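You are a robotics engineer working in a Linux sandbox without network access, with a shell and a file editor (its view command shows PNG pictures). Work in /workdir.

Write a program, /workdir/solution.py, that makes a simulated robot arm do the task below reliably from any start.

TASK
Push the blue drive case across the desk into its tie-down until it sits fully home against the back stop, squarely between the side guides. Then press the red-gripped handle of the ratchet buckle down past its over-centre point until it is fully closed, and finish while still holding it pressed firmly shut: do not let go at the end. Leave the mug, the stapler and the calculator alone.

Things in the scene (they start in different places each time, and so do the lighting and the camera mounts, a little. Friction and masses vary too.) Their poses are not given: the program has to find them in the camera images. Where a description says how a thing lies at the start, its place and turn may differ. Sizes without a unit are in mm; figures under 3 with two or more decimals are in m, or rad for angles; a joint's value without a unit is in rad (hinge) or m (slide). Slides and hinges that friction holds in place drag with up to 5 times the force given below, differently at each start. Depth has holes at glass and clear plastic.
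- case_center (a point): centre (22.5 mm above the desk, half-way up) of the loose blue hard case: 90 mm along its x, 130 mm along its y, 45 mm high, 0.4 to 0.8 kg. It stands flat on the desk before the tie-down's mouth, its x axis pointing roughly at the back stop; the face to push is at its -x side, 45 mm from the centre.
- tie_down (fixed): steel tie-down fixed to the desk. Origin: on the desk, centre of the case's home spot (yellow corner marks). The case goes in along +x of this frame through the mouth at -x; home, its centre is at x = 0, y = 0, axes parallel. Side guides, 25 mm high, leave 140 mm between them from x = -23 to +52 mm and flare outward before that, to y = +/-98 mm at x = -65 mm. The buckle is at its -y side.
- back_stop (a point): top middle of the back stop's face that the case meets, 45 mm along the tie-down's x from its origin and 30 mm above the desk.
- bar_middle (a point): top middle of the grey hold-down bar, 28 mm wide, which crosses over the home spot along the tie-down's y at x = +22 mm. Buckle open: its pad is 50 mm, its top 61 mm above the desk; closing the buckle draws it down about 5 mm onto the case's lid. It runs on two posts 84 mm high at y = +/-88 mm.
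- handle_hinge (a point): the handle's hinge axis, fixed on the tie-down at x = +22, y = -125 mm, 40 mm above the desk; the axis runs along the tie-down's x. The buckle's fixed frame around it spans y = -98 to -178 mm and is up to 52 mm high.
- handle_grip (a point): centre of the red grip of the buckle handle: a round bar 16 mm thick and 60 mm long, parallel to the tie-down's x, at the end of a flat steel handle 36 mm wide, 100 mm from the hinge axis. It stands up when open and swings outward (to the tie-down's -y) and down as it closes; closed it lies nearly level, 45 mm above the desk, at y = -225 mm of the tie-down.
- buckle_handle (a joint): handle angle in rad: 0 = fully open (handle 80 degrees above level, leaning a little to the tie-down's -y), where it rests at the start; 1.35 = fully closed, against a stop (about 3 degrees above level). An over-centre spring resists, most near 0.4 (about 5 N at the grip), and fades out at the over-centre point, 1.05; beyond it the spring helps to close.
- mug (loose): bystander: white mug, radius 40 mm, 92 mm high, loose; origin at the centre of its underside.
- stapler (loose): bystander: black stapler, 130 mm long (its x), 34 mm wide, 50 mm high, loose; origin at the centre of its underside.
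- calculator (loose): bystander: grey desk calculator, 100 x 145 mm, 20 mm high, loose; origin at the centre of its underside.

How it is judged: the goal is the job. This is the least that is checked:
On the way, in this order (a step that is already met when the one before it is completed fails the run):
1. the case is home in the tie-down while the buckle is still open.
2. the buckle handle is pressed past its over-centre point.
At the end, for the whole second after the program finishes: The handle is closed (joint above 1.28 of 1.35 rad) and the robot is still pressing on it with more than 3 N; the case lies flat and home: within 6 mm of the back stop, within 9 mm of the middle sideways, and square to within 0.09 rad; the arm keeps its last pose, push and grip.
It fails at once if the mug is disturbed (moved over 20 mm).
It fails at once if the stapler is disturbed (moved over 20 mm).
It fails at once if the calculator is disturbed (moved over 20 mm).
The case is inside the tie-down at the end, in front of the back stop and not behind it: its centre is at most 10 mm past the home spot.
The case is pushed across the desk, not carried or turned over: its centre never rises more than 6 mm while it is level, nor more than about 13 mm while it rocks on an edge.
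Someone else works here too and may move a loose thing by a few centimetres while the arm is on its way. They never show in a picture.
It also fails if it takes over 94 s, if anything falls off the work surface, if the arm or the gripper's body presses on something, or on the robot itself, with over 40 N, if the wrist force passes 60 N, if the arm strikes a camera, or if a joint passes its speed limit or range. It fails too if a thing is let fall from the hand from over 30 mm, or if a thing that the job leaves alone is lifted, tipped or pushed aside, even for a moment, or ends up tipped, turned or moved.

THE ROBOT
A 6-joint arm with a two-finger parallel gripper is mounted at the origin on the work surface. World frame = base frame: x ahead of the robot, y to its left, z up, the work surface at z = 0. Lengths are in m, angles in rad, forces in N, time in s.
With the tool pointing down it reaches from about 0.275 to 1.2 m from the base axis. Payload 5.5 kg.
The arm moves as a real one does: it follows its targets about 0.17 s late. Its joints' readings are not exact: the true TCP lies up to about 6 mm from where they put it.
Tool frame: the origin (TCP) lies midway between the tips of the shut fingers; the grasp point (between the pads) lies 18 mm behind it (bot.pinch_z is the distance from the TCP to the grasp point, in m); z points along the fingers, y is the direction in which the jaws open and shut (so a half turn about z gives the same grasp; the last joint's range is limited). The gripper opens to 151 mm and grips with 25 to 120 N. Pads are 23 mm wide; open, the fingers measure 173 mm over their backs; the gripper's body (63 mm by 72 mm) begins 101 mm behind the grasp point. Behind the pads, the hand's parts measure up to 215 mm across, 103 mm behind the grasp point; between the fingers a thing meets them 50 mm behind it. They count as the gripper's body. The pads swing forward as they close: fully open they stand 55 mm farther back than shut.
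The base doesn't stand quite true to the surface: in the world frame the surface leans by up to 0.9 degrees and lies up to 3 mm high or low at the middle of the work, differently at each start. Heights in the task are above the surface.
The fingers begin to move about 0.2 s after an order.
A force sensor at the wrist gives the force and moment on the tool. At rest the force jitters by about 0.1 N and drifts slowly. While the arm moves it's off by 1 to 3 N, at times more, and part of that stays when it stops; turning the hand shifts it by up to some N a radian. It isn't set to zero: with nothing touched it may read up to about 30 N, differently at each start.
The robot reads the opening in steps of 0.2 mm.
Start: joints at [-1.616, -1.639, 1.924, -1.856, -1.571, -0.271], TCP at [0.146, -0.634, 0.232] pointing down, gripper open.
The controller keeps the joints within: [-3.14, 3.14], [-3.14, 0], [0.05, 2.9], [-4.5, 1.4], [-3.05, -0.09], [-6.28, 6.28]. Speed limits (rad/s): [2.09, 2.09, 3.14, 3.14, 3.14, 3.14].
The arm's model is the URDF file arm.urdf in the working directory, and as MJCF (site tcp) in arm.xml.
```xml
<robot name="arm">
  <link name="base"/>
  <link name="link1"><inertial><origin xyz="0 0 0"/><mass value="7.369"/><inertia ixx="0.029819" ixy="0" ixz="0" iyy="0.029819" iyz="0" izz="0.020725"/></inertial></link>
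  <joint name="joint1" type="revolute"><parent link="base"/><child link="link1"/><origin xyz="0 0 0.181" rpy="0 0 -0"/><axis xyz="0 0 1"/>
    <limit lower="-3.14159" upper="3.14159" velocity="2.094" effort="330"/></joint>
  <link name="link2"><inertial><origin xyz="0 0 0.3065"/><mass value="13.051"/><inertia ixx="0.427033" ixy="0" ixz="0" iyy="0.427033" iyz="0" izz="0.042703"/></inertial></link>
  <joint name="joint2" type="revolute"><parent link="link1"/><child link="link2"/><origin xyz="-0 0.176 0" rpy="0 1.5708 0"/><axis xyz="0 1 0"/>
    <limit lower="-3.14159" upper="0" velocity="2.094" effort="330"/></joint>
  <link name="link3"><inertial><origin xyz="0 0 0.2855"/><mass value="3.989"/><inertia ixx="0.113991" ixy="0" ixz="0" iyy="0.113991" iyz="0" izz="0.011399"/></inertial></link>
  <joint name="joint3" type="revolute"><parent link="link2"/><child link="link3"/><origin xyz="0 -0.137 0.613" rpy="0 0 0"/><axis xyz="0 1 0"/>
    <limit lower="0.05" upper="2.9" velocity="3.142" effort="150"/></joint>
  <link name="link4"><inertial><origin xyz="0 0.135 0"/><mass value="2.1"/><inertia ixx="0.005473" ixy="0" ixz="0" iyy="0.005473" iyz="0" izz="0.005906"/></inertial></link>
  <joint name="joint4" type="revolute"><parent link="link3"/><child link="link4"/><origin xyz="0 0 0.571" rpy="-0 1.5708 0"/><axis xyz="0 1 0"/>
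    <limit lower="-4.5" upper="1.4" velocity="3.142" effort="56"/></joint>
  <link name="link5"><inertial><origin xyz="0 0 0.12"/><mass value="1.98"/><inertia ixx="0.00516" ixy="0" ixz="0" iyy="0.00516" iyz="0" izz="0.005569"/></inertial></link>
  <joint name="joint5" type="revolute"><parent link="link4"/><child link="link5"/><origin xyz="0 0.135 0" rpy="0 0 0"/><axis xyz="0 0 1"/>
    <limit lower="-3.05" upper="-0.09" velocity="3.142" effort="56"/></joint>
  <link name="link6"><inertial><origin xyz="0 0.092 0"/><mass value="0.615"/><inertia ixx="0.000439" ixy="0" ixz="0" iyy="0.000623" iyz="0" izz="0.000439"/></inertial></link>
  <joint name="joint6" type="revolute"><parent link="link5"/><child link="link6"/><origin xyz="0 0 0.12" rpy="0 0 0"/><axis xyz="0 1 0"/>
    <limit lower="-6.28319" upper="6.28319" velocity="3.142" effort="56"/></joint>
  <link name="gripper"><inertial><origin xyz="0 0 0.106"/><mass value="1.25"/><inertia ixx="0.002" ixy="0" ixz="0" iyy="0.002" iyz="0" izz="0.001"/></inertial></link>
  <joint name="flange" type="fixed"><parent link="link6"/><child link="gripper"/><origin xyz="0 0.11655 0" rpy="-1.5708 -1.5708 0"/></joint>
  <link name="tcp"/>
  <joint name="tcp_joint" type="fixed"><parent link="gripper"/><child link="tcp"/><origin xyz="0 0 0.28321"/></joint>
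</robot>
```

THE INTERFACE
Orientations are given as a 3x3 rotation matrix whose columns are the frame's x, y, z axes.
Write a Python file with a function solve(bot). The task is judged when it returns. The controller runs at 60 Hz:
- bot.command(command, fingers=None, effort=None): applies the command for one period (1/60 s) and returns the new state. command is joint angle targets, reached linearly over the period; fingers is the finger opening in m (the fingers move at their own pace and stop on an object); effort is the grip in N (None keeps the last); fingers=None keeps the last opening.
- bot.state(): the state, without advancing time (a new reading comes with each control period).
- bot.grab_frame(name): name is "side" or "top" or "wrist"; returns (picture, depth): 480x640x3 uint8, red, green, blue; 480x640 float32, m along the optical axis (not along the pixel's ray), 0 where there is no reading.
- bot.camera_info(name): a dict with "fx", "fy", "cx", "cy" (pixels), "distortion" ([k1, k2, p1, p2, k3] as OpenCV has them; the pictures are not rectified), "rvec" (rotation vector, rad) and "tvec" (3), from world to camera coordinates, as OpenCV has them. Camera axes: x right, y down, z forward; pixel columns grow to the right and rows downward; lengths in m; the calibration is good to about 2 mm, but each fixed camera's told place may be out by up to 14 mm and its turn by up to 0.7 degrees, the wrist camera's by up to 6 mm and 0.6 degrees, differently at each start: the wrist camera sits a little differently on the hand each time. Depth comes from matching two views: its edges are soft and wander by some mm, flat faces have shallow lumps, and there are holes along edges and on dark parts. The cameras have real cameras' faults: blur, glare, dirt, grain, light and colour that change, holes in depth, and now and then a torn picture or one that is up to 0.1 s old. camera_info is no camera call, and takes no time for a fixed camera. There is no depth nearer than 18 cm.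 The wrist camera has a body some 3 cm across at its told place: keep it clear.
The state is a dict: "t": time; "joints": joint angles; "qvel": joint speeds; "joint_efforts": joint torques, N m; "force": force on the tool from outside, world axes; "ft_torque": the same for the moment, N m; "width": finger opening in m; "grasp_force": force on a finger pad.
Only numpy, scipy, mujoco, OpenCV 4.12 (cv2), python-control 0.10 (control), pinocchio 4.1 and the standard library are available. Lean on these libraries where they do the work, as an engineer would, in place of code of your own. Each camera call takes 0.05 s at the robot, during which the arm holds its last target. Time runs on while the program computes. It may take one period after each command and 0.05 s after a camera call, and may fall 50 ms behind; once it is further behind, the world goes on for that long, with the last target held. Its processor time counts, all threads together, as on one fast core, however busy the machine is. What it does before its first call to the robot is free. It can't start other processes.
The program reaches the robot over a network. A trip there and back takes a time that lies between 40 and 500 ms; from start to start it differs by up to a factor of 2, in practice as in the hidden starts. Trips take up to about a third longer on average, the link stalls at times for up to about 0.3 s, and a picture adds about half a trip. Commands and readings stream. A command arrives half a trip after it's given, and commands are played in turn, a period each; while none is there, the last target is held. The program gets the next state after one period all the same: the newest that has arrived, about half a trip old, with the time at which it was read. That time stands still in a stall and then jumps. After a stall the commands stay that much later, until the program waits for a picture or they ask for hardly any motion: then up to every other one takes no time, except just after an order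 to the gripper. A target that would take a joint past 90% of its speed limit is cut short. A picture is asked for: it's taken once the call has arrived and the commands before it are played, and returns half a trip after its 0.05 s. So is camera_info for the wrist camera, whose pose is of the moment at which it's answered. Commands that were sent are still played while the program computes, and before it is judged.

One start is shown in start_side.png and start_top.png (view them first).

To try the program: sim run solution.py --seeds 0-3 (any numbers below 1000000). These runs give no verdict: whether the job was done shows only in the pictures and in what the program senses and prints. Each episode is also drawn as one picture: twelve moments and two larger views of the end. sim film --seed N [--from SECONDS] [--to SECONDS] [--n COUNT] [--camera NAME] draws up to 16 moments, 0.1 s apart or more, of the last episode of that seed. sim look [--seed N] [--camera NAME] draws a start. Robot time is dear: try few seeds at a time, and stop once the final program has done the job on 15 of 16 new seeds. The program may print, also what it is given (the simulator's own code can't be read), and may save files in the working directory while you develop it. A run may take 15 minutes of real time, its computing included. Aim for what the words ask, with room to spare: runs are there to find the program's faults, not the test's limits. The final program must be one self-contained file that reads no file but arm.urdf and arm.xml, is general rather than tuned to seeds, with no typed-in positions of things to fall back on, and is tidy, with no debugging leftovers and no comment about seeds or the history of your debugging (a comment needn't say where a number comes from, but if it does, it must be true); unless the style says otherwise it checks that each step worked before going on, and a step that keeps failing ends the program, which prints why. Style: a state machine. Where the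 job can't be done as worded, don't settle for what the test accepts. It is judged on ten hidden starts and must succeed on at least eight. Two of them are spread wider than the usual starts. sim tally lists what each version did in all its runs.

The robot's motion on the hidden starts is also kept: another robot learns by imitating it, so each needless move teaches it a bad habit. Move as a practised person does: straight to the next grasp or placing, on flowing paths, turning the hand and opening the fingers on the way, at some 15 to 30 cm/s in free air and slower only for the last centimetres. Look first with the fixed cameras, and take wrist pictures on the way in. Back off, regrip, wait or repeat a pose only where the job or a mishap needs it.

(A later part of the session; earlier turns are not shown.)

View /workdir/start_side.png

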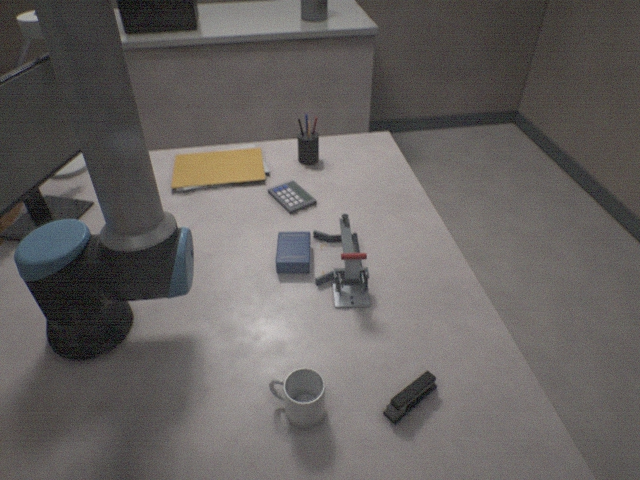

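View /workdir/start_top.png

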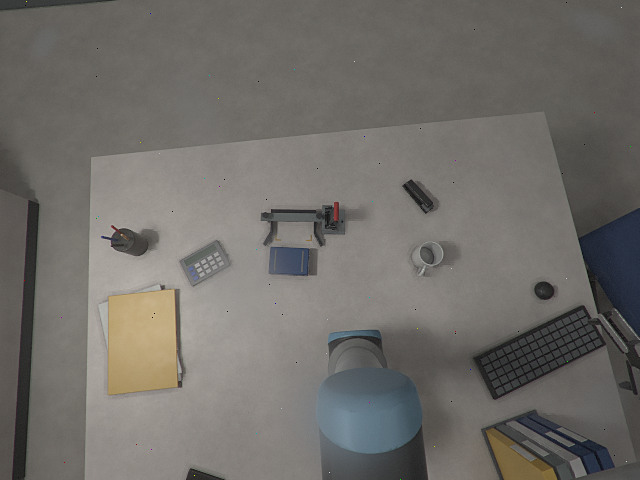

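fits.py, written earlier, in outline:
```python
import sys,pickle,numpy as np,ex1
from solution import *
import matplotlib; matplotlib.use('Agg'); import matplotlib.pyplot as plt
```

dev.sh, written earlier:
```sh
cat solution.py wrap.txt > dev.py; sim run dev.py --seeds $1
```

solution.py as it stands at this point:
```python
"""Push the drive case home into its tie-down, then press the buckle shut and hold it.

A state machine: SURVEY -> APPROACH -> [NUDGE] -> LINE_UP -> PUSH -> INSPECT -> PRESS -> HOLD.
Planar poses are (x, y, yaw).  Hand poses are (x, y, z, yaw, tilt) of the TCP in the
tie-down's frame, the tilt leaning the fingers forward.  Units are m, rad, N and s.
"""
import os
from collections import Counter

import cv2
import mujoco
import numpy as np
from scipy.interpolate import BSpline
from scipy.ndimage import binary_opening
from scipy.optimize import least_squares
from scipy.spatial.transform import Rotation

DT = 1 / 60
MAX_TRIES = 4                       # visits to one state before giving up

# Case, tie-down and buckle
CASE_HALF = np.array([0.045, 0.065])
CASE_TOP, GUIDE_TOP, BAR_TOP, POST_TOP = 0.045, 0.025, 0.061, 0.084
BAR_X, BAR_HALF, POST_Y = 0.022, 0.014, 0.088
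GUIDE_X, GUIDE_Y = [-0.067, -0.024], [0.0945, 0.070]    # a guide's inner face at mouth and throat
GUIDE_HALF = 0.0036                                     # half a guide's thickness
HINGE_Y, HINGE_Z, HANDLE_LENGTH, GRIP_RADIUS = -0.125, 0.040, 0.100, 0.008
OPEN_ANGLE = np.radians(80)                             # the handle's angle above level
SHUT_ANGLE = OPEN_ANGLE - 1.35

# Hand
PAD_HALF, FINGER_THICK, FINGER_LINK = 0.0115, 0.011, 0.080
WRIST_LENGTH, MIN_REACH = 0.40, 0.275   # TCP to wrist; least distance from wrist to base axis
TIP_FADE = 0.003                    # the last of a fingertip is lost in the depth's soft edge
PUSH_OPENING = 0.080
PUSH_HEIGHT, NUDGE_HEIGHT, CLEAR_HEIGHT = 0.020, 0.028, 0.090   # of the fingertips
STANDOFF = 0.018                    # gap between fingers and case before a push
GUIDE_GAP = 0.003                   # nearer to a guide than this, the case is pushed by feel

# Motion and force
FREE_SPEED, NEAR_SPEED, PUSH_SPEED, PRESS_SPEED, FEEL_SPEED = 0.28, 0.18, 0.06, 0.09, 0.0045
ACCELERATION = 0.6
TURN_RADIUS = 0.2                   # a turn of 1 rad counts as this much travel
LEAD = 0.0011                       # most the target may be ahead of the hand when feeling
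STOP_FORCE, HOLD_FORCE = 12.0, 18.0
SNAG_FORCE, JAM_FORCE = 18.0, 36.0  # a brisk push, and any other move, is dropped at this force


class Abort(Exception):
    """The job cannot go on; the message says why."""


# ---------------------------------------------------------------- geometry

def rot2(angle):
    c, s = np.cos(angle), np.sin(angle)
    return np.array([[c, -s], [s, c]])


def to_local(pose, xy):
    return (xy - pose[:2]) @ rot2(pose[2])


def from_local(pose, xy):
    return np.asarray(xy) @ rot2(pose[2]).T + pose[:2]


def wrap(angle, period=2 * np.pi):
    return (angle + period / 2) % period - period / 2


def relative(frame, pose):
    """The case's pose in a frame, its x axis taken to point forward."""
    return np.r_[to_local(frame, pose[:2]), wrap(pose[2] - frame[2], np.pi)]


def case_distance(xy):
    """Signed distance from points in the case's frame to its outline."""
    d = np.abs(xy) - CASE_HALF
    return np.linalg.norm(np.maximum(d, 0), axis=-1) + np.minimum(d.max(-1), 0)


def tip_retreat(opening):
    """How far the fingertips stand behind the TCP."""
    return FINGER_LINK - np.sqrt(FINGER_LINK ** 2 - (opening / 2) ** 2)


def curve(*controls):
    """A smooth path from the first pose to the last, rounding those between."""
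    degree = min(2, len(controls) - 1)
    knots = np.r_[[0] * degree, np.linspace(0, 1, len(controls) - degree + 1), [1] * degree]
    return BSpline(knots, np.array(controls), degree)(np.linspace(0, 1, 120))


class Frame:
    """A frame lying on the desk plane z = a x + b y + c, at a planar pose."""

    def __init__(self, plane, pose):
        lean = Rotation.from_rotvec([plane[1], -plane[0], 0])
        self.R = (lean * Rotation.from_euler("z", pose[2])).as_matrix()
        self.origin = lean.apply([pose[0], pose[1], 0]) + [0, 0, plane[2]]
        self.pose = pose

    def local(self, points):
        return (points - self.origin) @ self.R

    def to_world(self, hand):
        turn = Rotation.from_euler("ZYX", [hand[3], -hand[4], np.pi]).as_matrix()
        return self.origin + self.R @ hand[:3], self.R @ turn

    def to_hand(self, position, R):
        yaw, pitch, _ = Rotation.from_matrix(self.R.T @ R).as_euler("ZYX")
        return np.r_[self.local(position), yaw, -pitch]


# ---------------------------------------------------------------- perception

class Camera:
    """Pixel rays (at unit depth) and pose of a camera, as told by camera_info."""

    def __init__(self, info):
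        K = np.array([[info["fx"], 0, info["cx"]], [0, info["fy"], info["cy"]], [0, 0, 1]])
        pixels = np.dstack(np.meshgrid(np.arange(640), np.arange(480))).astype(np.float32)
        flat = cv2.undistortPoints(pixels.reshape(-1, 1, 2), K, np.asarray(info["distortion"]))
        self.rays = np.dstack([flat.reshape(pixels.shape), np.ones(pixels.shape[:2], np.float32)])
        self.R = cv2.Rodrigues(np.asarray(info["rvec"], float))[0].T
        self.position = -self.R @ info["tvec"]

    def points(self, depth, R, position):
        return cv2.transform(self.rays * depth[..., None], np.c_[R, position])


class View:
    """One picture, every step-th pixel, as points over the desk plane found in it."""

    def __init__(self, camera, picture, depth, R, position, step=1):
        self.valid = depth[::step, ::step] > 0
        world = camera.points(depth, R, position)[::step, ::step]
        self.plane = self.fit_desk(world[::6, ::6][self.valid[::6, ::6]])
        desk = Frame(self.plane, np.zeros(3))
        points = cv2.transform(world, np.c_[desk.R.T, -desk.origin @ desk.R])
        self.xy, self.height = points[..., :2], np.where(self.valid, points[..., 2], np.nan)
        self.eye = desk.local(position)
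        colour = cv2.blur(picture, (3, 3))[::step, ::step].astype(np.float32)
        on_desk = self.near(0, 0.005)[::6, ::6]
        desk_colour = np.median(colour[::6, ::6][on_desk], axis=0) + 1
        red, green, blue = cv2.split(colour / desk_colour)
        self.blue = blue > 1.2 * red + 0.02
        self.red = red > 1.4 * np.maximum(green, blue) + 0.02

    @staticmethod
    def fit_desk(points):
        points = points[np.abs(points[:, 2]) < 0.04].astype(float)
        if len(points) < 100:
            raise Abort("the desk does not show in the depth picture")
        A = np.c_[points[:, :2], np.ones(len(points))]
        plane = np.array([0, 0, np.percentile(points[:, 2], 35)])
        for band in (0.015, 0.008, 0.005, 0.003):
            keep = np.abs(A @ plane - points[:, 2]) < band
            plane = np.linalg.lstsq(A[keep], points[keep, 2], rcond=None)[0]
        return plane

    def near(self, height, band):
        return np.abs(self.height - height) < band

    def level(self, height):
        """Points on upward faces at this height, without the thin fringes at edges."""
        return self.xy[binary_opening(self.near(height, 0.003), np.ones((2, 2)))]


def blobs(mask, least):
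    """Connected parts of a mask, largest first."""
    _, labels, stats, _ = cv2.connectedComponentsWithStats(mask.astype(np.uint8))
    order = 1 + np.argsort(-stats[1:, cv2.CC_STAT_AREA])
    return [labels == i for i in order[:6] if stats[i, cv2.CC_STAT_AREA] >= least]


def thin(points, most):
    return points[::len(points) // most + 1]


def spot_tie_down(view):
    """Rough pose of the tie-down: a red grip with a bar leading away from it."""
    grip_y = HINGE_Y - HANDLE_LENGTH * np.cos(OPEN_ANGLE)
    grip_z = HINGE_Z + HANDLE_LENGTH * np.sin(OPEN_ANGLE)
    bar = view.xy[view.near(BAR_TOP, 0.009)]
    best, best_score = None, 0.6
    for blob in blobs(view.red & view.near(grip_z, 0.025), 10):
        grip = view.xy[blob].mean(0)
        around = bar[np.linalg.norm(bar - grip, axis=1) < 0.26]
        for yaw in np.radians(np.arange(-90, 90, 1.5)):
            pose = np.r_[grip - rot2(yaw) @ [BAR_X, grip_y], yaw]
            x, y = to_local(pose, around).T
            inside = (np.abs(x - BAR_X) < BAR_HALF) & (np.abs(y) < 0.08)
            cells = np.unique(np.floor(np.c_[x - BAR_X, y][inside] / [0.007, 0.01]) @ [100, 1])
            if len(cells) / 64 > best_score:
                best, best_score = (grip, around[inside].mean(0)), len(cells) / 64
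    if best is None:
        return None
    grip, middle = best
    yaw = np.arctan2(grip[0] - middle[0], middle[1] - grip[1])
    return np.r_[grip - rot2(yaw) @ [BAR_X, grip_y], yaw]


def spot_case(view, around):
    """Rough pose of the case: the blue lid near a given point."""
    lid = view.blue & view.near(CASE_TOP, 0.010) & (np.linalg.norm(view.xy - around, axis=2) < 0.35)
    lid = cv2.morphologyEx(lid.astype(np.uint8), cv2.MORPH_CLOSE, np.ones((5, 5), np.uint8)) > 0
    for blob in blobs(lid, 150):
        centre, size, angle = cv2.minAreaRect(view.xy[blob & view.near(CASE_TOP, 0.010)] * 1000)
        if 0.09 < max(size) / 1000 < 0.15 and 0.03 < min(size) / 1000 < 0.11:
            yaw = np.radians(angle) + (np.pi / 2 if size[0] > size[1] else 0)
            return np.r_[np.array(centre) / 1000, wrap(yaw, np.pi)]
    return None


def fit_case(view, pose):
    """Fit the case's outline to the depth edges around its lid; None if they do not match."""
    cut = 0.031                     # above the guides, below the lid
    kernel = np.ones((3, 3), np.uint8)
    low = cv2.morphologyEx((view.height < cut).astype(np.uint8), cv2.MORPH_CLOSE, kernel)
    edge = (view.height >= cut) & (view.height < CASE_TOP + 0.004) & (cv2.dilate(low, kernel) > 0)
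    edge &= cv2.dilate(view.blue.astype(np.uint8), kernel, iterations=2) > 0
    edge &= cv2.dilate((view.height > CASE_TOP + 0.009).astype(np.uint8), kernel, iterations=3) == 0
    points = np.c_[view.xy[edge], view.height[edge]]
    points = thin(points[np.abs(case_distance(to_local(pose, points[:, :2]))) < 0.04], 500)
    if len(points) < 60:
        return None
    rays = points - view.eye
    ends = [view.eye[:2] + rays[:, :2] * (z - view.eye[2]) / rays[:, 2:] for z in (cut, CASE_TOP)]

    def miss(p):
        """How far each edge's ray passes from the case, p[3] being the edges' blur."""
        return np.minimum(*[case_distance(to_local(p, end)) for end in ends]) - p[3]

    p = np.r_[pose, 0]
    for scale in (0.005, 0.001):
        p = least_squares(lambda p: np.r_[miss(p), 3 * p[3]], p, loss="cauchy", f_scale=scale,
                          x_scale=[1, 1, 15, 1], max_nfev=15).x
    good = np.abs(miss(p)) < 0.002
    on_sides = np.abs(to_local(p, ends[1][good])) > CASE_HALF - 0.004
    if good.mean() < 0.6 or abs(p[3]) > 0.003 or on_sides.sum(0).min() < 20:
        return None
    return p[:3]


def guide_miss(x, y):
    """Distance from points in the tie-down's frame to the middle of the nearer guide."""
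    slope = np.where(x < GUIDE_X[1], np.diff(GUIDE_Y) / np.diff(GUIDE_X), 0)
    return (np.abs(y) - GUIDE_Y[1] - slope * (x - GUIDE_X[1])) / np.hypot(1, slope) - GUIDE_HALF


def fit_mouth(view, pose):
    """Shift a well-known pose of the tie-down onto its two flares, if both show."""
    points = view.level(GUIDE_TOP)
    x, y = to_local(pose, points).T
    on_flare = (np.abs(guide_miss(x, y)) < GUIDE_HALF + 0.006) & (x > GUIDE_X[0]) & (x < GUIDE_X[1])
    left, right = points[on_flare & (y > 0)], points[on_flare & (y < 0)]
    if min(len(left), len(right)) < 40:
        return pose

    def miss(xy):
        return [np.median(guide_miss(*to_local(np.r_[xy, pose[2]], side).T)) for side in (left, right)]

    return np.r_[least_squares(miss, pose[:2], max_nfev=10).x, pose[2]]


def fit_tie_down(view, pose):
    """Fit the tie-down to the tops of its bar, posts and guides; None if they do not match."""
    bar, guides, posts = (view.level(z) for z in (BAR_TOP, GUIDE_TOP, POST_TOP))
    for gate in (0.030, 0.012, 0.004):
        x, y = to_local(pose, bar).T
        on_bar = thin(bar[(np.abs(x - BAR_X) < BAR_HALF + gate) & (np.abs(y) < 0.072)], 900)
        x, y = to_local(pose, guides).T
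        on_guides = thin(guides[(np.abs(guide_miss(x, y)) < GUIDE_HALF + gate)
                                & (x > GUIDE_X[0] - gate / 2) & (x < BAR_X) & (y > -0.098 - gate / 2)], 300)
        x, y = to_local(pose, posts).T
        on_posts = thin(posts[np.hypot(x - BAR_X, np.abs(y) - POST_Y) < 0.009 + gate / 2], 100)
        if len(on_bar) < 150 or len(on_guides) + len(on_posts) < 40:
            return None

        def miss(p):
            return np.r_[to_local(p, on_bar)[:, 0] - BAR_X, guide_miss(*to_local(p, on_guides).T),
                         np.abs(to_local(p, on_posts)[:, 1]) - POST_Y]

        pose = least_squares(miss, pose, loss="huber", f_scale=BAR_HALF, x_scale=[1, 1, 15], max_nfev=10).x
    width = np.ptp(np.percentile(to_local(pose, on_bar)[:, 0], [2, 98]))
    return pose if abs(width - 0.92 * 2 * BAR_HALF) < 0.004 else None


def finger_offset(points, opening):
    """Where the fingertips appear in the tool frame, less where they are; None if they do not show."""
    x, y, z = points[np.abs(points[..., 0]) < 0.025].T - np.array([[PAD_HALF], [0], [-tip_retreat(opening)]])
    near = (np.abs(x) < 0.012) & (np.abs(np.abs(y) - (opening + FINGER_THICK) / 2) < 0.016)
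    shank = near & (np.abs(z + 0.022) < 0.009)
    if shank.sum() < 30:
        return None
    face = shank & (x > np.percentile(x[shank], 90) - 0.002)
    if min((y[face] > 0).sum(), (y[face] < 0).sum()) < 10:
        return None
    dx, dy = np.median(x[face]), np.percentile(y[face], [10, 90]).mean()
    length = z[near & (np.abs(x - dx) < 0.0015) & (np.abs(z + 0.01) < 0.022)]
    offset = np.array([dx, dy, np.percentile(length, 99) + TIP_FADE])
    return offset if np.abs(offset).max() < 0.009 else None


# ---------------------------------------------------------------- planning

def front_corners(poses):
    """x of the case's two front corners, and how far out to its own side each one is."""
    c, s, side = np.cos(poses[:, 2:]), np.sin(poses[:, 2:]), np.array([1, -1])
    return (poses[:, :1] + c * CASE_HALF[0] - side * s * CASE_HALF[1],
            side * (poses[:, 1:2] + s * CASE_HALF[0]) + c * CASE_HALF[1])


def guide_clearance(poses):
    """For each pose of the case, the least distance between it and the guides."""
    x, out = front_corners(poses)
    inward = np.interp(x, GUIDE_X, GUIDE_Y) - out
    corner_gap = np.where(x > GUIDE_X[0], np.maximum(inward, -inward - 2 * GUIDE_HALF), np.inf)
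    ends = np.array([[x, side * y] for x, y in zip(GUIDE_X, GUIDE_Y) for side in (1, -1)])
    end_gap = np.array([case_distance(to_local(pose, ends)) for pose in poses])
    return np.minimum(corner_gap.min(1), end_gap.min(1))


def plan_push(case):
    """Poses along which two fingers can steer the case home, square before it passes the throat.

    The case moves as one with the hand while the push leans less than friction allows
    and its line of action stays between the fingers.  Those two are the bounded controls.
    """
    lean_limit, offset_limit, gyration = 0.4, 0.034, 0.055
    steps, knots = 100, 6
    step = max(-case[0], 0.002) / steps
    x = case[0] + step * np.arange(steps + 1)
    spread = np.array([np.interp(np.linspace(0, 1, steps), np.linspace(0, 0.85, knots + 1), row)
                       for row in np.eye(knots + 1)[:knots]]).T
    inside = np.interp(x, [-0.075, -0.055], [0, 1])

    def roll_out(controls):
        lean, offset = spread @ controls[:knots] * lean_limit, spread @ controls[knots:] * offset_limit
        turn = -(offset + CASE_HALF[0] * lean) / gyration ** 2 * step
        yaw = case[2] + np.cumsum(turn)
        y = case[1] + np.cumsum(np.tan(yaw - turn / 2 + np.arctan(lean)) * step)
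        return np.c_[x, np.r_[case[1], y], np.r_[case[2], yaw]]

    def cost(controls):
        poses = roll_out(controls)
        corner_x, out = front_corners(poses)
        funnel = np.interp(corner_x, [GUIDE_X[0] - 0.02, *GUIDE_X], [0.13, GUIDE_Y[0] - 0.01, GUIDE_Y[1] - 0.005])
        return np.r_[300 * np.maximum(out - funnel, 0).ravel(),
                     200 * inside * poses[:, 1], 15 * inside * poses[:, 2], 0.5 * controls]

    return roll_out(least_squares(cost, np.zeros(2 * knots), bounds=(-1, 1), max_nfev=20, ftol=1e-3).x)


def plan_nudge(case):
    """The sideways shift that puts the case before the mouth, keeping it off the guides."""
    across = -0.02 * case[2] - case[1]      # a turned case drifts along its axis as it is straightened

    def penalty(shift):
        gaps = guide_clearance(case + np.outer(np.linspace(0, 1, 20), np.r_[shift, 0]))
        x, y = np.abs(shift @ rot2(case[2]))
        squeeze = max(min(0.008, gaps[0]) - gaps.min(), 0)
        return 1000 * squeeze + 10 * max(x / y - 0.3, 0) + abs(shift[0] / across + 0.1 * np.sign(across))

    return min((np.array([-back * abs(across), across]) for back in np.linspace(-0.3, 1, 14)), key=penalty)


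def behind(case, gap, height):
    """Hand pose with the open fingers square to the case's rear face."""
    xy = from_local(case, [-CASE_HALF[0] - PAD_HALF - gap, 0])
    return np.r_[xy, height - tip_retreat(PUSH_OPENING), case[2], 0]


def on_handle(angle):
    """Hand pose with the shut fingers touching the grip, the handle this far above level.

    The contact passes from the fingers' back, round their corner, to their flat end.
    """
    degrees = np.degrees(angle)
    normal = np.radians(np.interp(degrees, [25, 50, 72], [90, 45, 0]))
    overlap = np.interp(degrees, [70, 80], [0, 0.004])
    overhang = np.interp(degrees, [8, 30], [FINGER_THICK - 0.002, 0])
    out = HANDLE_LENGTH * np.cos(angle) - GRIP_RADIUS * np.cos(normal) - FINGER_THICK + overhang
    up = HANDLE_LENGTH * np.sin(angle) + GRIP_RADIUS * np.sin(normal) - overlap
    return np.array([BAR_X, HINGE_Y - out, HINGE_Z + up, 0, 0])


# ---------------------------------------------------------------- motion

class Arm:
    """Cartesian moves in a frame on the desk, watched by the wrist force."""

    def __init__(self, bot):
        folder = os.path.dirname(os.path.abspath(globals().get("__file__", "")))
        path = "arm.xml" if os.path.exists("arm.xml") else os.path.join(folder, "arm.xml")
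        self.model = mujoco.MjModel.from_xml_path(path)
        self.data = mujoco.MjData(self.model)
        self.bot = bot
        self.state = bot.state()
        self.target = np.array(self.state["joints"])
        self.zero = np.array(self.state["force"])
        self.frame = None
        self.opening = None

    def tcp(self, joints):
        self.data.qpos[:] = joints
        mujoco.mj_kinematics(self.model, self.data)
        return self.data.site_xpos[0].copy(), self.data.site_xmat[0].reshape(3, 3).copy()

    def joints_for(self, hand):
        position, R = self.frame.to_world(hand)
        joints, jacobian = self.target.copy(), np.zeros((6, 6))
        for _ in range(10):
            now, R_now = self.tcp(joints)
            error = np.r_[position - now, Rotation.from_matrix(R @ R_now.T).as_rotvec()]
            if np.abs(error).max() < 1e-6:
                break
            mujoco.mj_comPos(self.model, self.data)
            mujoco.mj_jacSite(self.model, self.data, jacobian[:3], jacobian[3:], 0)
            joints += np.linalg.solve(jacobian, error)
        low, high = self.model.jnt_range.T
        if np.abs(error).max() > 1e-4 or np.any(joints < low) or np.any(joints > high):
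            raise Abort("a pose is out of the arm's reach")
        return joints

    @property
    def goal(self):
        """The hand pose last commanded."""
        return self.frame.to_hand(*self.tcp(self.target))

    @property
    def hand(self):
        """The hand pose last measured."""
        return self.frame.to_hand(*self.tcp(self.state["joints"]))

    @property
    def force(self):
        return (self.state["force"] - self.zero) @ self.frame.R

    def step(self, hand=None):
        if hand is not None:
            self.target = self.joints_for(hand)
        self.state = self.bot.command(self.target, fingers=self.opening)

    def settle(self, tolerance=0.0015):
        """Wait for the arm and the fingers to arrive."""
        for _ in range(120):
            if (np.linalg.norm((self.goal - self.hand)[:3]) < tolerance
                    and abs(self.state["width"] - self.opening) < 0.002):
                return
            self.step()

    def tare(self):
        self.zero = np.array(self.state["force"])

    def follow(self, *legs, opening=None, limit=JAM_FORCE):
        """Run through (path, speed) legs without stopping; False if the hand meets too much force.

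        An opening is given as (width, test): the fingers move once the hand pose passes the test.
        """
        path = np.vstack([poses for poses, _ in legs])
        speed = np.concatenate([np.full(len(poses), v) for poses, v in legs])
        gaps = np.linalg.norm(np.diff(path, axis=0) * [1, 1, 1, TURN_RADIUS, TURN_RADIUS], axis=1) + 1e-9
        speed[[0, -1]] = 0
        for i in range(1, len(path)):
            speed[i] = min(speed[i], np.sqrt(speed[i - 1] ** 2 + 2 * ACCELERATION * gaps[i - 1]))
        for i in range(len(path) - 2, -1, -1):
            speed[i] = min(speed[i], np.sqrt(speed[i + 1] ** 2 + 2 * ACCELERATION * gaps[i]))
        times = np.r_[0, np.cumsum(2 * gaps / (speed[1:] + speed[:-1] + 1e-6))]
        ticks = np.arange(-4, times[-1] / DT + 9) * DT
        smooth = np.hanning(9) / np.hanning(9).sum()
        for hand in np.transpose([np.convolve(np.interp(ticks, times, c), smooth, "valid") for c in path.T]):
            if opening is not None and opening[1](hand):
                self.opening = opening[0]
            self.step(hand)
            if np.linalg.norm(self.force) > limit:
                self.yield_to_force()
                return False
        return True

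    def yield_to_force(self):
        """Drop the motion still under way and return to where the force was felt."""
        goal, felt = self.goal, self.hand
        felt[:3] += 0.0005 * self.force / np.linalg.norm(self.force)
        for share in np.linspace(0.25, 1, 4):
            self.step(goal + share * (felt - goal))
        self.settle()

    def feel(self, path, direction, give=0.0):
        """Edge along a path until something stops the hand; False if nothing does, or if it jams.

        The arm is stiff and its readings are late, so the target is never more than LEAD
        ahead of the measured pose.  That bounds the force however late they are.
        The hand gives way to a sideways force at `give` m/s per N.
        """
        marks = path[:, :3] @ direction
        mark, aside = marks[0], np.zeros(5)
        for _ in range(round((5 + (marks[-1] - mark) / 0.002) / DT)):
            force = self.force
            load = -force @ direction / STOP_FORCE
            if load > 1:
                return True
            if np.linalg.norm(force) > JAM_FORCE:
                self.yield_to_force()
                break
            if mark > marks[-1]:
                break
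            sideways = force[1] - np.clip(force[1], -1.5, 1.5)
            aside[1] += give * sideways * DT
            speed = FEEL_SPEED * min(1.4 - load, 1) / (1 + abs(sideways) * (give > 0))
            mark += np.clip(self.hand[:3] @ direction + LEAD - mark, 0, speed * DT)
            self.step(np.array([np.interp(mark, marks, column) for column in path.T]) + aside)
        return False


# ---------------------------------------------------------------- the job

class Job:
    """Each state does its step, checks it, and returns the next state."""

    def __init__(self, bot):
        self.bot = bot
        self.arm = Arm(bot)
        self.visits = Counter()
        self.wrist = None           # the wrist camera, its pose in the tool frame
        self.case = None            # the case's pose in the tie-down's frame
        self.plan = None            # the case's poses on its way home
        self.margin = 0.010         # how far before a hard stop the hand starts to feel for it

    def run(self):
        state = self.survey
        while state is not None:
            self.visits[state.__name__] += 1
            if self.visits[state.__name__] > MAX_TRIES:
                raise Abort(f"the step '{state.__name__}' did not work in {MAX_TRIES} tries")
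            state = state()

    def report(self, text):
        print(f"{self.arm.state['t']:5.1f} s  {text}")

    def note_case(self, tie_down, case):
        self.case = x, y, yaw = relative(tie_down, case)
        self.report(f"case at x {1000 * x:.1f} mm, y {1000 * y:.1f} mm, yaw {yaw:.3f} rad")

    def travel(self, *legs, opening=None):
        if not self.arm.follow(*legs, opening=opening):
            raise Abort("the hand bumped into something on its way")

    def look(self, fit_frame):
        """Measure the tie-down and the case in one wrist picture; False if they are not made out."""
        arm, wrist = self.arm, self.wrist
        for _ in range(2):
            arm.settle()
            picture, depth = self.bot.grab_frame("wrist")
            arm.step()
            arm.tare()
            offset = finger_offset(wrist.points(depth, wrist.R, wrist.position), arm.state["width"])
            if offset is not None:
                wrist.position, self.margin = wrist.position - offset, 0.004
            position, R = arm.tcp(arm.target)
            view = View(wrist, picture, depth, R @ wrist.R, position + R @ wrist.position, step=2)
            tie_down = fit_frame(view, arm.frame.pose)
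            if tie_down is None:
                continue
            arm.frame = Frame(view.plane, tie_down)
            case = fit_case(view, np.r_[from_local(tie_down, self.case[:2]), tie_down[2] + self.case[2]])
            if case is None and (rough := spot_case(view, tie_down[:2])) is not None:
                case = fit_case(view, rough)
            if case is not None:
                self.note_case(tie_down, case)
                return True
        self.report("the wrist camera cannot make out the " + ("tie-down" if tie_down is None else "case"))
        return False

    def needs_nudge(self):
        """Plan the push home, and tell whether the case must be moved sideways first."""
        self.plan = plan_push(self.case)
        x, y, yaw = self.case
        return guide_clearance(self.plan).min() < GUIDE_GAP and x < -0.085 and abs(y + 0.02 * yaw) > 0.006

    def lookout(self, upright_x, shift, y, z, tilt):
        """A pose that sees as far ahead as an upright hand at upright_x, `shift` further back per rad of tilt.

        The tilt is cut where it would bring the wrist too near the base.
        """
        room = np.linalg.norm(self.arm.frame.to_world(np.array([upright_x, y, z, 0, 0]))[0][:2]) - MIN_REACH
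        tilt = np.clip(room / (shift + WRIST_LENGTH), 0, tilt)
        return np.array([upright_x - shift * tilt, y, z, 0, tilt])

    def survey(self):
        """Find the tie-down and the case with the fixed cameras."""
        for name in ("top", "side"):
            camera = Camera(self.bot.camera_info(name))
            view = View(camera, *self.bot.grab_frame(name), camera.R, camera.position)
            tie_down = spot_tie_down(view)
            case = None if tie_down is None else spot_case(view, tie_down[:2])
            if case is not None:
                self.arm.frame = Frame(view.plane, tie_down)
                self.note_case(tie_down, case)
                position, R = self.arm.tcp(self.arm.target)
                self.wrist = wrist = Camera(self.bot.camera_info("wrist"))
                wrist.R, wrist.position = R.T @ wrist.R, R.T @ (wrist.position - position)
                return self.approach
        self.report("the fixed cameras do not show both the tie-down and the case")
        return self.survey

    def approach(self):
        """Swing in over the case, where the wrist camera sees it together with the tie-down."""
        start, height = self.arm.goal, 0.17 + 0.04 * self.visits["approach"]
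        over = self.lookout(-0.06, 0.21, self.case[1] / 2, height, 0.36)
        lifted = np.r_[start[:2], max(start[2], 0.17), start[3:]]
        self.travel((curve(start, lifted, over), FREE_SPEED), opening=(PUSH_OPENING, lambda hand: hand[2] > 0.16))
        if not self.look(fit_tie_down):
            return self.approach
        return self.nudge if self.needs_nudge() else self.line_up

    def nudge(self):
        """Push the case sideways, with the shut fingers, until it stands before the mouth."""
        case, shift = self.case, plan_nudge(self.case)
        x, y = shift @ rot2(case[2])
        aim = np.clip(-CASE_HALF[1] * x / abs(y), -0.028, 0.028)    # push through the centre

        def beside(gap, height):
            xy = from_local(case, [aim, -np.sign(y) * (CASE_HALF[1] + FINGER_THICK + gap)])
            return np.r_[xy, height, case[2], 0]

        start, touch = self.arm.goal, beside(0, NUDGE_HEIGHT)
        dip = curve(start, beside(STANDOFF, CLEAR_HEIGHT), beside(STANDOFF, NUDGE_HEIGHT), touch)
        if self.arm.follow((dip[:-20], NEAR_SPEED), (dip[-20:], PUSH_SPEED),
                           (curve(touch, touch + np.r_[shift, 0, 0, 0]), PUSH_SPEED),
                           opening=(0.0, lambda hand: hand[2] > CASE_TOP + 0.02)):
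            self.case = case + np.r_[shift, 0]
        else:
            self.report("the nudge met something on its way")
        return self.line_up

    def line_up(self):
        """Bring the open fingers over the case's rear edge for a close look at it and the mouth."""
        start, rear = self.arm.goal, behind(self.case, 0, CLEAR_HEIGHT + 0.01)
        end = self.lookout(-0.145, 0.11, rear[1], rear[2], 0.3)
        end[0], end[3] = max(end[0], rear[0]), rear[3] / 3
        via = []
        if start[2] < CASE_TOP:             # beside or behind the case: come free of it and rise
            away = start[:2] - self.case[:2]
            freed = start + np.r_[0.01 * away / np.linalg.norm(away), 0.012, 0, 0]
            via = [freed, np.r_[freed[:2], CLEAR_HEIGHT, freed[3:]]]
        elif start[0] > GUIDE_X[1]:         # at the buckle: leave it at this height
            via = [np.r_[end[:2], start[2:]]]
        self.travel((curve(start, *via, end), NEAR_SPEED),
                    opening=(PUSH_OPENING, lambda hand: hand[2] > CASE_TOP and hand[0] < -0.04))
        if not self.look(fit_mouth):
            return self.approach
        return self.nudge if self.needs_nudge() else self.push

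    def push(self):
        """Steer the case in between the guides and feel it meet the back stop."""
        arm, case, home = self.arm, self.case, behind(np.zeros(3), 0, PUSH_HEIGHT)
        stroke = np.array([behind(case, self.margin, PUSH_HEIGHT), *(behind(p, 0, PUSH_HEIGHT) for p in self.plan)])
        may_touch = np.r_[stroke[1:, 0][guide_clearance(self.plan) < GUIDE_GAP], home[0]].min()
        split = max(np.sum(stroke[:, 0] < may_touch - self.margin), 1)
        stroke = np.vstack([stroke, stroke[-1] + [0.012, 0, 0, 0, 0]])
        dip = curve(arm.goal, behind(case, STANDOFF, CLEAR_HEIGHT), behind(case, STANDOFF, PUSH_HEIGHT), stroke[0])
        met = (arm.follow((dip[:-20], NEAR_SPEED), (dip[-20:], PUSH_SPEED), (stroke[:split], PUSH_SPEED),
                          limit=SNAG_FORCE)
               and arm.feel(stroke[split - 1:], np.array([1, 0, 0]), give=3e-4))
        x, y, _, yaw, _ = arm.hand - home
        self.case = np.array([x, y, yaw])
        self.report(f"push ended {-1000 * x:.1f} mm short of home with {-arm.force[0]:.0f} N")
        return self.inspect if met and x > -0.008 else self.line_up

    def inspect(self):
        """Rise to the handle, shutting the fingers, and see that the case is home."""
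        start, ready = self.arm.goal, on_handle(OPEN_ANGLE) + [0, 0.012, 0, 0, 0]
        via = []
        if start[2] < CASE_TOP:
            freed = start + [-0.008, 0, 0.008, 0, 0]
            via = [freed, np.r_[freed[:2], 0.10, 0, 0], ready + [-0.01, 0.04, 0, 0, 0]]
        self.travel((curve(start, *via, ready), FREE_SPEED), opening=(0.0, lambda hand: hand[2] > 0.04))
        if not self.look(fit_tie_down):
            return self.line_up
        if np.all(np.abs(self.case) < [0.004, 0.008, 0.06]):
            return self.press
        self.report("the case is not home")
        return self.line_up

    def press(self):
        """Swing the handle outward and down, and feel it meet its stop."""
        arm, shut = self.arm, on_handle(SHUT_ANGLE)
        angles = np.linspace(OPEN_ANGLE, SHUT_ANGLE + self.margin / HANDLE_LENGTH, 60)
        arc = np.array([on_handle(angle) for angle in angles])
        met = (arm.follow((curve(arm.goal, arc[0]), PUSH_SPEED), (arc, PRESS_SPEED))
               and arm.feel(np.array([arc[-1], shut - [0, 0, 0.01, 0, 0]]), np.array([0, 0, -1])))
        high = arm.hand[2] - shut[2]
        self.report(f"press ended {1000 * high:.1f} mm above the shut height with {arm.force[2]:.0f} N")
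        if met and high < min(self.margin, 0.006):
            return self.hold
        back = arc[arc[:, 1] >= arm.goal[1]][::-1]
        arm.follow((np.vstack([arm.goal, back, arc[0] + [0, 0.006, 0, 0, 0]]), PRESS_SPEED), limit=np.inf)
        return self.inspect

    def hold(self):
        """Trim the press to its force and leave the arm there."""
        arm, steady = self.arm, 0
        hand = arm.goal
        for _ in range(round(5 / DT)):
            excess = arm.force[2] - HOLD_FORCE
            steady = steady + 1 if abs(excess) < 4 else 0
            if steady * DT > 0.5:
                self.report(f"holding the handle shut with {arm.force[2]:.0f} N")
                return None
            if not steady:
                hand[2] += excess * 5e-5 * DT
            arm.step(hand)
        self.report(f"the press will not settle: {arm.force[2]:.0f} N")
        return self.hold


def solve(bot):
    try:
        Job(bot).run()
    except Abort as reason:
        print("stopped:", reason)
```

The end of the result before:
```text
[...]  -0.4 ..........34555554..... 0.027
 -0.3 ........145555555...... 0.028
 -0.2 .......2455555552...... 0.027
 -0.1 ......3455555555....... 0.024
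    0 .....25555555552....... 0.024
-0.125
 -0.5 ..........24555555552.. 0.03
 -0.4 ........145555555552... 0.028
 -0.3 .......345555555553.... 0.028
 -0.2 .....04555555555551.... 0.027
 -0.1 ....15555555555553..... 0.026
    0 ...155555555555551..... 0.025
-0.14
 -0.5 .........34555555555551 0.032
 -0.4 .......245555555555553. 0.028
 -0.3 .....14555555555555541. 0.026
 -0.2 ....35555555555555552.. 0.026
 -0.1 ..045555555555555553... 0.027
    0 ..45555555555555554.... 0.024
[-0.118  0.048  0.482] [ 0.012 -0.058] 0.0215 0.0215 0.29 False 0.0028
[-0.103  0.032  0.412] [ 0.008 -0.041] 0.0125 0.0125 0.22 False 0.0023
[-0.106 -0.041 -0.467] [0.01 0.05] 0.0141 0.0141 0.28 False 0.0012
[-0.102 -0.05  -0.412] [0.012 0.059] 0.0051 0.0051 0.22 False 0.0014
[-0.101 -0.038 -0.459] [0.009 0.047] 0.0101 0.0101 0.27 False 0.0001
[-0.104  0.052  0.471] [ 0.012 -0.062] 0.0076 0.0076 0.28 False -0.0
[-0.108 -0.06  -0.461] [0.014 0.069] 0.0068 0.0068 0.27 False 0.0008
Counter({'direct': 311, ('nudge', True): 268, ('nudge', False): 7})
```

```bash
cd /workdir; python - <<'E'
s=open('solution.py').read()
def rep(a,b):
    global s
    assert s.count(a)==1,a; s=s.replace(a,b)
rep('''def plan_nudge(case):''','''def off_course(case):
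    """How far the case is to the left of its best start: a turned case drifts as it is straightened."""
    return case[1] + 0.028 * case[2]


def plan_nudge(case):''')
rep("-0.02 * case[2] - case[1]      # a turned case drifts along its axis as it is straightened","-off_course(case)")
rep("def needs_nudge(self):","def needs_nudge(self, gap):")
rep("moved sideways first.","moved sideways to keep this gap.")
rep('''        x, y, yaw = self.case
        return guide_clearance(self.plan).min() < GUIDE_GAP and x < -0.085 and abs(y + 0.02 * yaw) > 0.006''','''        return guide_clearance(self.plan).min() < gap and self.case[0] < -0.085 and abs(off_course(self.case)) > 0.006''')
rep("needs_nudge() else self.line_up","needs_nudge(1.4 * GUIDE_GAP) else self.line_up")
rep("needs_nudge() else self.push","needs_nudge(GUIDE_GAP) else self.push")
open('solution.py','w').write(s)
E
sh dev.sh 9,12,15,16,17,18 | grep -v drawn
```

```text
seed 9: ran (22.74 s, 0.05 s of it while the program computed)
  peaks (forces smoothed over 0.04 s; joint_speed as a share of its limit): {'wrist_N': 21.96, 'joint_speed': 0.35}
  printed:
      0.0 s  case at x -119.6 mm, y 40.1 mm, yaw 0.251 rad
      4.7 s  case at x -117.5 mm, y 41.1 mm, yaw 0.249 rad
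      9.2 s  case at x -116.8 mm, y -5.6 mm, yaw 0.252 rad
     15.4 s  push ended -0.4 mm short of home with 12 N
     17.2 s  case at x 0.6 mm, y 0.2 mm, yaw 0.010 rad
     20.8 s  press ended 0.5 mm above the shut height with 12 N
     21.3 s  holding the handle shut with 20 N
    rec 91266 cam [  89.3   -5.9 -221.2]
seed 12: ran (24.18 s, 0.05 s of it while the program computed)
  peaks (forces smoothed over 0.04 s; joint_speed as a share of its limit): {'wrist_N': 30.12, 'joint_speed': 0.71}
  printed:
      0.0 s  case at x -126.6 mm, y -24.7 mm, yaw -0.235 rad
      4.8 s  case at x -126.1 mm, y -26.5 mm, yaw -0.236 rad
      9.0 s  case at x -124.9 mm, y 6.9 mm, yaw -0.238 rad
     15.5 s  push ended -2.8 mm short of home with 12 N
     17.3 s  case at x 0.3 mm, y 2.2 mm, yaw 0.006 rad
     21.2 s  press ended -1.3 mm above the shut height with 12 N
     22.8 s  holding the handle shut with 21 N
    rec 109276 cam [  87.9   -2.3 -221. ]
seed 15: ran (23.11 s, 0.06 s of it while the program computed)
  peaks (forces smoothed over 0.04 s; joint_speed as a share of its limit): {'wrist_N': 24.68, 'joint_speed': 0.34}
  printed:
      0.0 s  case at x -120.9 mm, y -36.6 mm, yaw -0.086 rad
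      4.4 s  case at x -121.3 mm, y -35.2 mm, yaw -0.097 rad
      8.9 s  case at x -123.5 mm, y 3.6 mm, yaw -0.096 rad
     15.4 s  push ended -3.0 mm short of home with 13 N
     17.3 s  case at x 0.2 mm, y 1.8 mm, yaw 0.009 rad
     21.1 s  press ended -0.2 mm above the shut height with 12 N
     21.7 s  holding the handle shut with 21 N
    rec 58902 cam [  89.4    2.2 -219.7]
seed 16: ran (18.8 s, 0.06 s of it while the program computed)
  peaks (forces smoothed over 0.04 s; joint_speed as a share of its limit): {'wrist_N': 27.2, 'joint_speed': 0.34}
  printed:
      0.0 s  case at x -116.6 mm, y -9.5 mm, yaw 0.040 rad
      4.0 s  case at x -116.7 mm, y -8.4 mm, yaw 0.048 rad
      5.3 s  case at x -117.0 mm, y -8.7 mm, yaw 0.047 rad
     10.7 s  push ended -1.3 mm short of home with 13 N
     12.4 s  case at x -0.3 mm, y 0.1 mm, yaw 0.004 rad
     16.2 s  press ended -1.6 mm above the shut height with 13 N
     17.4 s  holding the handle shut with 21 N
    rec 7699 cam [  93.6   -2.7 -221.8]
seed 17: ran (20.94 s, 0.05 s of it while the program computed)
  peaks (forces smoothed over 0.04 s; joint_speed as a share of its limit): {'wrist_N': 26.91, 'joint_speed': 0.35}
  printed:
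      0.0 s  case at x -129.8 mm, y -16.7 mm, yaw 0.084 rad
      4.0 s  case at x -128.3 mm, y -11.1 mm, yaw 0.057 rad
      5.5 s  case at x -128.0 mm, y -11.2 mm, yaw 0.065 rad
     11.9 s  push ended -2.6 mm short of home with 13 N
     13.7 s  case at x 0.5 mm, y -0.9 mm, yaw -0.001 rad
     18.3 s  press ended -3.1 mm above the shut height with 13 N
     19.5 s  holding the handle shut with 21 N
    rec 79304 cam [  86.2   -2.6 -220.9]
seed 18: ran (19.89 s, 0.05 s of it while the program computed)
  peaks (forces smoothed over 0.04 s; joint_speed as a share of its limit): {'wrist_N': 26.3, 'joint_speed': 0.41}
  printed:
      0.0 s  case at x -112.8 mm, y 4.3 mm, yaw 0.079 rad
      4.7 s  case at x -111.7 mm, y 5.9 mm, yaw 0.048 rad
      6.1 s  case at x -111.6 mm, y 6.3 mm, yaw 0.048 rad
     11.6 s  push ended -2.0 mm short of home with 12 N
     13.4 s  case at x 0.1 mm, y 0.2 mm, yaw -0.001 rad
     17.2 s  press ended -1.2 mm above the shut height with 13 N
     18.5 s  holding the handle shut with 21 N
    rec 67883 cam [  92.7   -4.5 -219.7]
6 run
```

```bash
cd /workdir; cat > t6.py <<'E'
import pickle
from solution import *
from fits import views
np.set_printoptions(precision=3,suppress=True)
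L=pickle.load(open('data/r_109276.pkl','rb'))['log'];V=np.array([abs(l[1]['qvel'])/[2.09,2.09,3.14,3.14,3.14,3.14] for l in L]);i=V.max(1).argmax();print(L[i][1]['t'],V[i],L[i][1]['joints']);print([l[1]['t'] for l in L[i-25:i+3]]);print(V.max(1)[i-40:i+20:3]); print((abs(np.diff([l[0] for l in L],axis=0))*60/[2.09,2.09,3.14,3.14,3.14,3.14]).max(0))
r=np.random.default_rng(0)
for h in(91266,109276,58902,7699,79304,67883):
    vs=list(views(h))
    for v,pose,c,*_ in vs[:2]:
        td=fit_tie_down(v,pose) if v is vs[0][0] else fit_mouth(v,pose)
        if v is not vs[0][0]: print('mouth shift',to_local(pose,td[:2])*1e3)
        true=fit_case(v,np.r_[from_local(td,c[:2]),td[2]+c[2]]);n=Counter()
        for k in range(25):
            p=true+r.uniform(-1,1,3)*[.05,.05,.5];e=fit_case(v,p);w='direct'
            if e is None: s=spot_case(v,td[:2]);e=None if s is None else fit_case(v,s);w='spot'
            n[w,'none' if e is None else bool(np.all(abs(relative(true,e))<[.001,.001,.01]))]+=1
            if e is not None and not np.all(abs(relative(true,e))<[.001,.001,.01]):print('  bad',relative(true,e))
        print(h,dict(n))
    v,pose=vs[0][:2];true=fit_tie_down(v,pose);n=Counter()
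    for k in range(20):
        e=fit_tie_down(v,true+r.uniform(-1,1,3)*[.03,.03,.1]);n['none' if e is None else bool(np.all(abs(e-true)<[.001,.001,.005]))]+=1
    print(' tie',dict(n))
E
OMP_NUM_THREADS=1 python t6.py
```

```text
3.45 [0.715 0.147 0.02  0.177 0.089 0.346] [-0.678 -2.67   2.484 -1.656 -1.5   -0.232]
[3.025, 3.0417, 3.0583, 3.0833, 3.0917, 3.1167, 3.125, 3.1417, 3.1583, 3.175, 3.1833, 3.2083, 3.225, 3.2417, 3.2583, 3.2833, 3.2917, 3.3167, 3.325, 3.3417, 3.3583, 3.375, 3.3833, 3.4083, 3.425, 3.45, 3.4667, 3.4833]
[0.26  0.26  0.261 0.17  0.097 0.182 0.34  0.435 0.524 0.59  0.649 0.677
 0.7   0.713 0.715 0.71  0.697 0.675 0.656 0.626]
[0.729 0.279 0.136 0.202 0.137 0.358]
91266 {('direct', True): 20, ('spot', True): 5}
mouth shift [-0.637 -1.219]
91266 {('direct', True): 21, ('spot', True): 4}
 tie {True: 20}
109276 {('direct', True): 23, ('spot', True): 2}
mouth shift [ 0.044 -0.125]
109276 {('direct', True): 23, ('spot', True): 2}
 tie {True: 20}
58902 {('direct', True): 24, ('spot', True): 1}
mouth shift [ 0.435 -0.648]
58902 {('direct', True): 24, ('spot', True): 1}
 tie {True: 20}
7699 {('direct', True): 21, ('spot', True): 4}
mouth shift [-0.168 -1.083]
7699 {('spot', True): 4, ('direct', True): 21}
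 tie {True: 20}
79304 {('direct', True): 20, ('spot', True): 5}
mouth shift [-0.268 -0.818]
  bad [ 0.002 -0.002 -0.003]
79304 {('direct', True): 23, ('direct', False): 1, ('spot', True): 1}
 tie {True: 20}
67883 {('direct', True): 23, ('spot', True): 2}
mouth shift [-0.006 -1.763]
67883 {('direct', True): 22, ('spot', True): 3}
 tie {True: 20}
```

```bash
cd /workdir; python - <<'E'
s=open('solution.py').read()
i=s.index("        lifted = np.r_[start[:2], max(start[2], 0.17)");j=s.index("        if not self.look(fit_tie_down):\n            return self.approach")
s=s[:i]+'''        base, bend = self.arm.frame.local(np.zeros(3))[:2], (start + over) / 2
        radius = np.mean([np.linalg.norm(hand[:2] - base) for hand in (start, over)])
        bend[:2] = base + (bend[:2] - base) * radius / np.linalg.norm(bend[:2] - base)     # round the base
        self.arm.opening = PUSH_OPENING
        self.travel((curve(start, bend, over), FREE_SPEED))
'''+s[j:]
open('solution.py','w').write(s)
E
cat > t7.py <<'E'
from solution import *
import io,contextlib,itertools
class Bot:
    def __init__(s): s.q=np.array([-1.616,-1.639,1.924,-1.856,-1.571,-0.271]);s.Q=[s.q];s.w=.15
    def state(s): return dict(t=0,joints=s.q,force=np.zeros(3),width=s.w)
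    def command(s,q,fingers=None): s.q=q.copy();s.Q.append(s.q);s.w=fingers;return s.state()
for x,y,yaw,cy in itertools.product((.48,.56,.78),(-.2,0,.28),(-.5,.5),(0,.05)):
    b=Bot();j=Job(b);j.arm.frame=Frame(np.zeros(3),np.array([x,y,yaw]));j.case=np.array([-.15,cy,.3]);j.look=lambda f:True;j.arm.feel=lambda *a,**k:True;j.margin=.004
    try:
      with contextlib.redirect_stdout(io.StringIO()):
        st=j.approach()
        while st.__name__!='inspect' and len(b.Q)<2000: st=st()
        j.case[:]=0;j.inspect();j.press();r=''
    except Abort as e:r=e
    Q=np.array(b.Q);v=(abs(np.diff(Q,axis=0))*60/[2.09,2.09,3.14,3.14,3.14,3.14]).max();print(x,y,yaw,cy,len(Q),round(v,2),Q[:,2].max().round(2),Q[:,1].min().round(2),r)
E
python t7.py
cat > inj.txt <<'E'

_fm = fit_mouth
def fit_mouth(view, pose, n=[0]):
    p = _fm(view, pose); n[0] += 1
    return np.r_[from_local(p, [0, ERR]), p[2]] if n[0] == 1 else p
E
for e in 0.007 -0.009; do (cat solution.py; echo "ERR=$e"; cat inj.txt wrap.txt) > inj.py; sim run inj.py --seeds 16; done
```

```text
0.48 -0.2 -0.5 0 667 0.23 2.7 -2.44 
0.48 -0.2 -0.5 0.05 854 0.39 2.7 -2.43 
0.48 -0.2 0.5 0 669 0.26 2.53 -2.08 
0.48 -0.2 0.5 0.05 856 0.25 2.65 -2.3 
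0.48 0 -0.5 0 708 0.45 2.71 -2.39 
0.48 0 -0.5 0.05 892 0.46 2.71 -2.41 
0.48 0 0.5 0 702 0.24 2.68 -2.35 
0.48 0 0.5 0.05 886 0.35 2.69 -2.44 
0.48 0.28 -0.5 0 773 0.44 2.52 -2.28 
0.48 0.28 -0.5 0.05 965 0.42 2.52 -2.23 
0.48 0.28 0.5 0 753 0.43 2.65 -2.54 
0.48 0.28 0.5 0.05 943 0.45 2.65 -2.56 
0.56 -0.2 -0.5 0 677 0.27 2.65 -2.3 
0.56 -0.2 -0.5 0.05 868 0.33 2.66 -2.31 
0.56 -0.2 0.5 0 675 0.22 2.43 -1.97 
0.56 -0.2 0.5 0.05 863 0.24 2.57 -2.07 
0.56 0 -0.5 0 715 0.41 2.65 -2.28 
0.56 0 -0.5 0.05 906 0.4 2.65 -2.27 
0.56 0 0.5 0 706 0.22 2.58 -2.24 
0.56 0 0.5 0.05 894 0.36 2.6 -2.3 
0.56 0.28 -0.5 0 777 0.37 2.41 -2.13 
0.56 0.28 -0.5 0.05 969 0.35 2.41 -2.1 
0.56 0.28 0.5 0 760 0.31 2.61 -2.29 
0.56 0.28 0.5 0.05 949 0.34 2.61 -2.31 
0.78 -0.2 -0.5 0 706 0.25 2.37 -1.81 
0.78 -0.2 -0.5 0.05 897 0.25 2.37 -1.8 
0.78 -0.2 0.5 0 704 0.2 2.12 -1.74 
0.78 -0.2 0.5 0.05 891 0.2 2.24 -1.76 
0.78 0 -0.5 0 739 0.26 2.36 -1.87 
0.78 0 -0.5 0.05 931 0.26 2.37 -1.86 
0.78 0 0.5 0 731 0.19 2.28 -1.84 
0.78 0 0.5 0.05 918 0.22 2.27 -1.86 
0.78 0.28 -0.5 0 794 0.27 2.22 -1.89 
0.78 0.28 -0.5 0.05 986 0.27 2.21 -1.88 
0.78 0.28 0.5 0 779 0.21 2.31 -1.9 
0.78 0.28 0.5 0.05 968 0.22 2.31 -1.91 
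seed 16: stopped at 7.85 s: the force at the wrist passed 60 N (7.85 s, 0.06 s of it while the program computed)
  peaks (forces smoothed over 0.04 s; joint_speed as a share of its limit): {'wrist_N': 62.17, 'joint_speed': 0.33}
  printed:
      0.0 s  case at x -116.6 mm, y -9.5 mm, yaw 0.040 rad
      4.0 s  case at x -117.1 mm, y -8.4 mm, yaw 0.047 rad
      5.4 s  case at x -117.1 mm, y -15.7 mm, yaw 0.049 rad
    rec 7699 cam [  93.2   -2.4 -220. ]
seed 16 drawn, picture: /workdir/pics/film_30_16.png
1 run
seed 16: stopped at 7.70 s: the force at the wrist passed 60 N (7.7 s, 0.06 s of it while the program computed)
  peaks (forces smoothed over 0.04 s; joint_speed as a share of its limit): {'wrist_N': 62.82, 'joint_speed': 0.32}
  printed:
      0.0 s  case at x -116.6 mm, y -9.5 mm, yaw 0.040 rad
      4.0 s  case at x -117.1 mm, y -8.4 mm, yaw 0.047 rad
      5.4 s  case at x -117.1 mm, y 0.3 mm, yaw 0.049 rad
    rec 7699 cam [  93.2   -2.4 -220. ]
seed 16 drawn, picture: /workdir/pics/film_31_16.png
1 run
```

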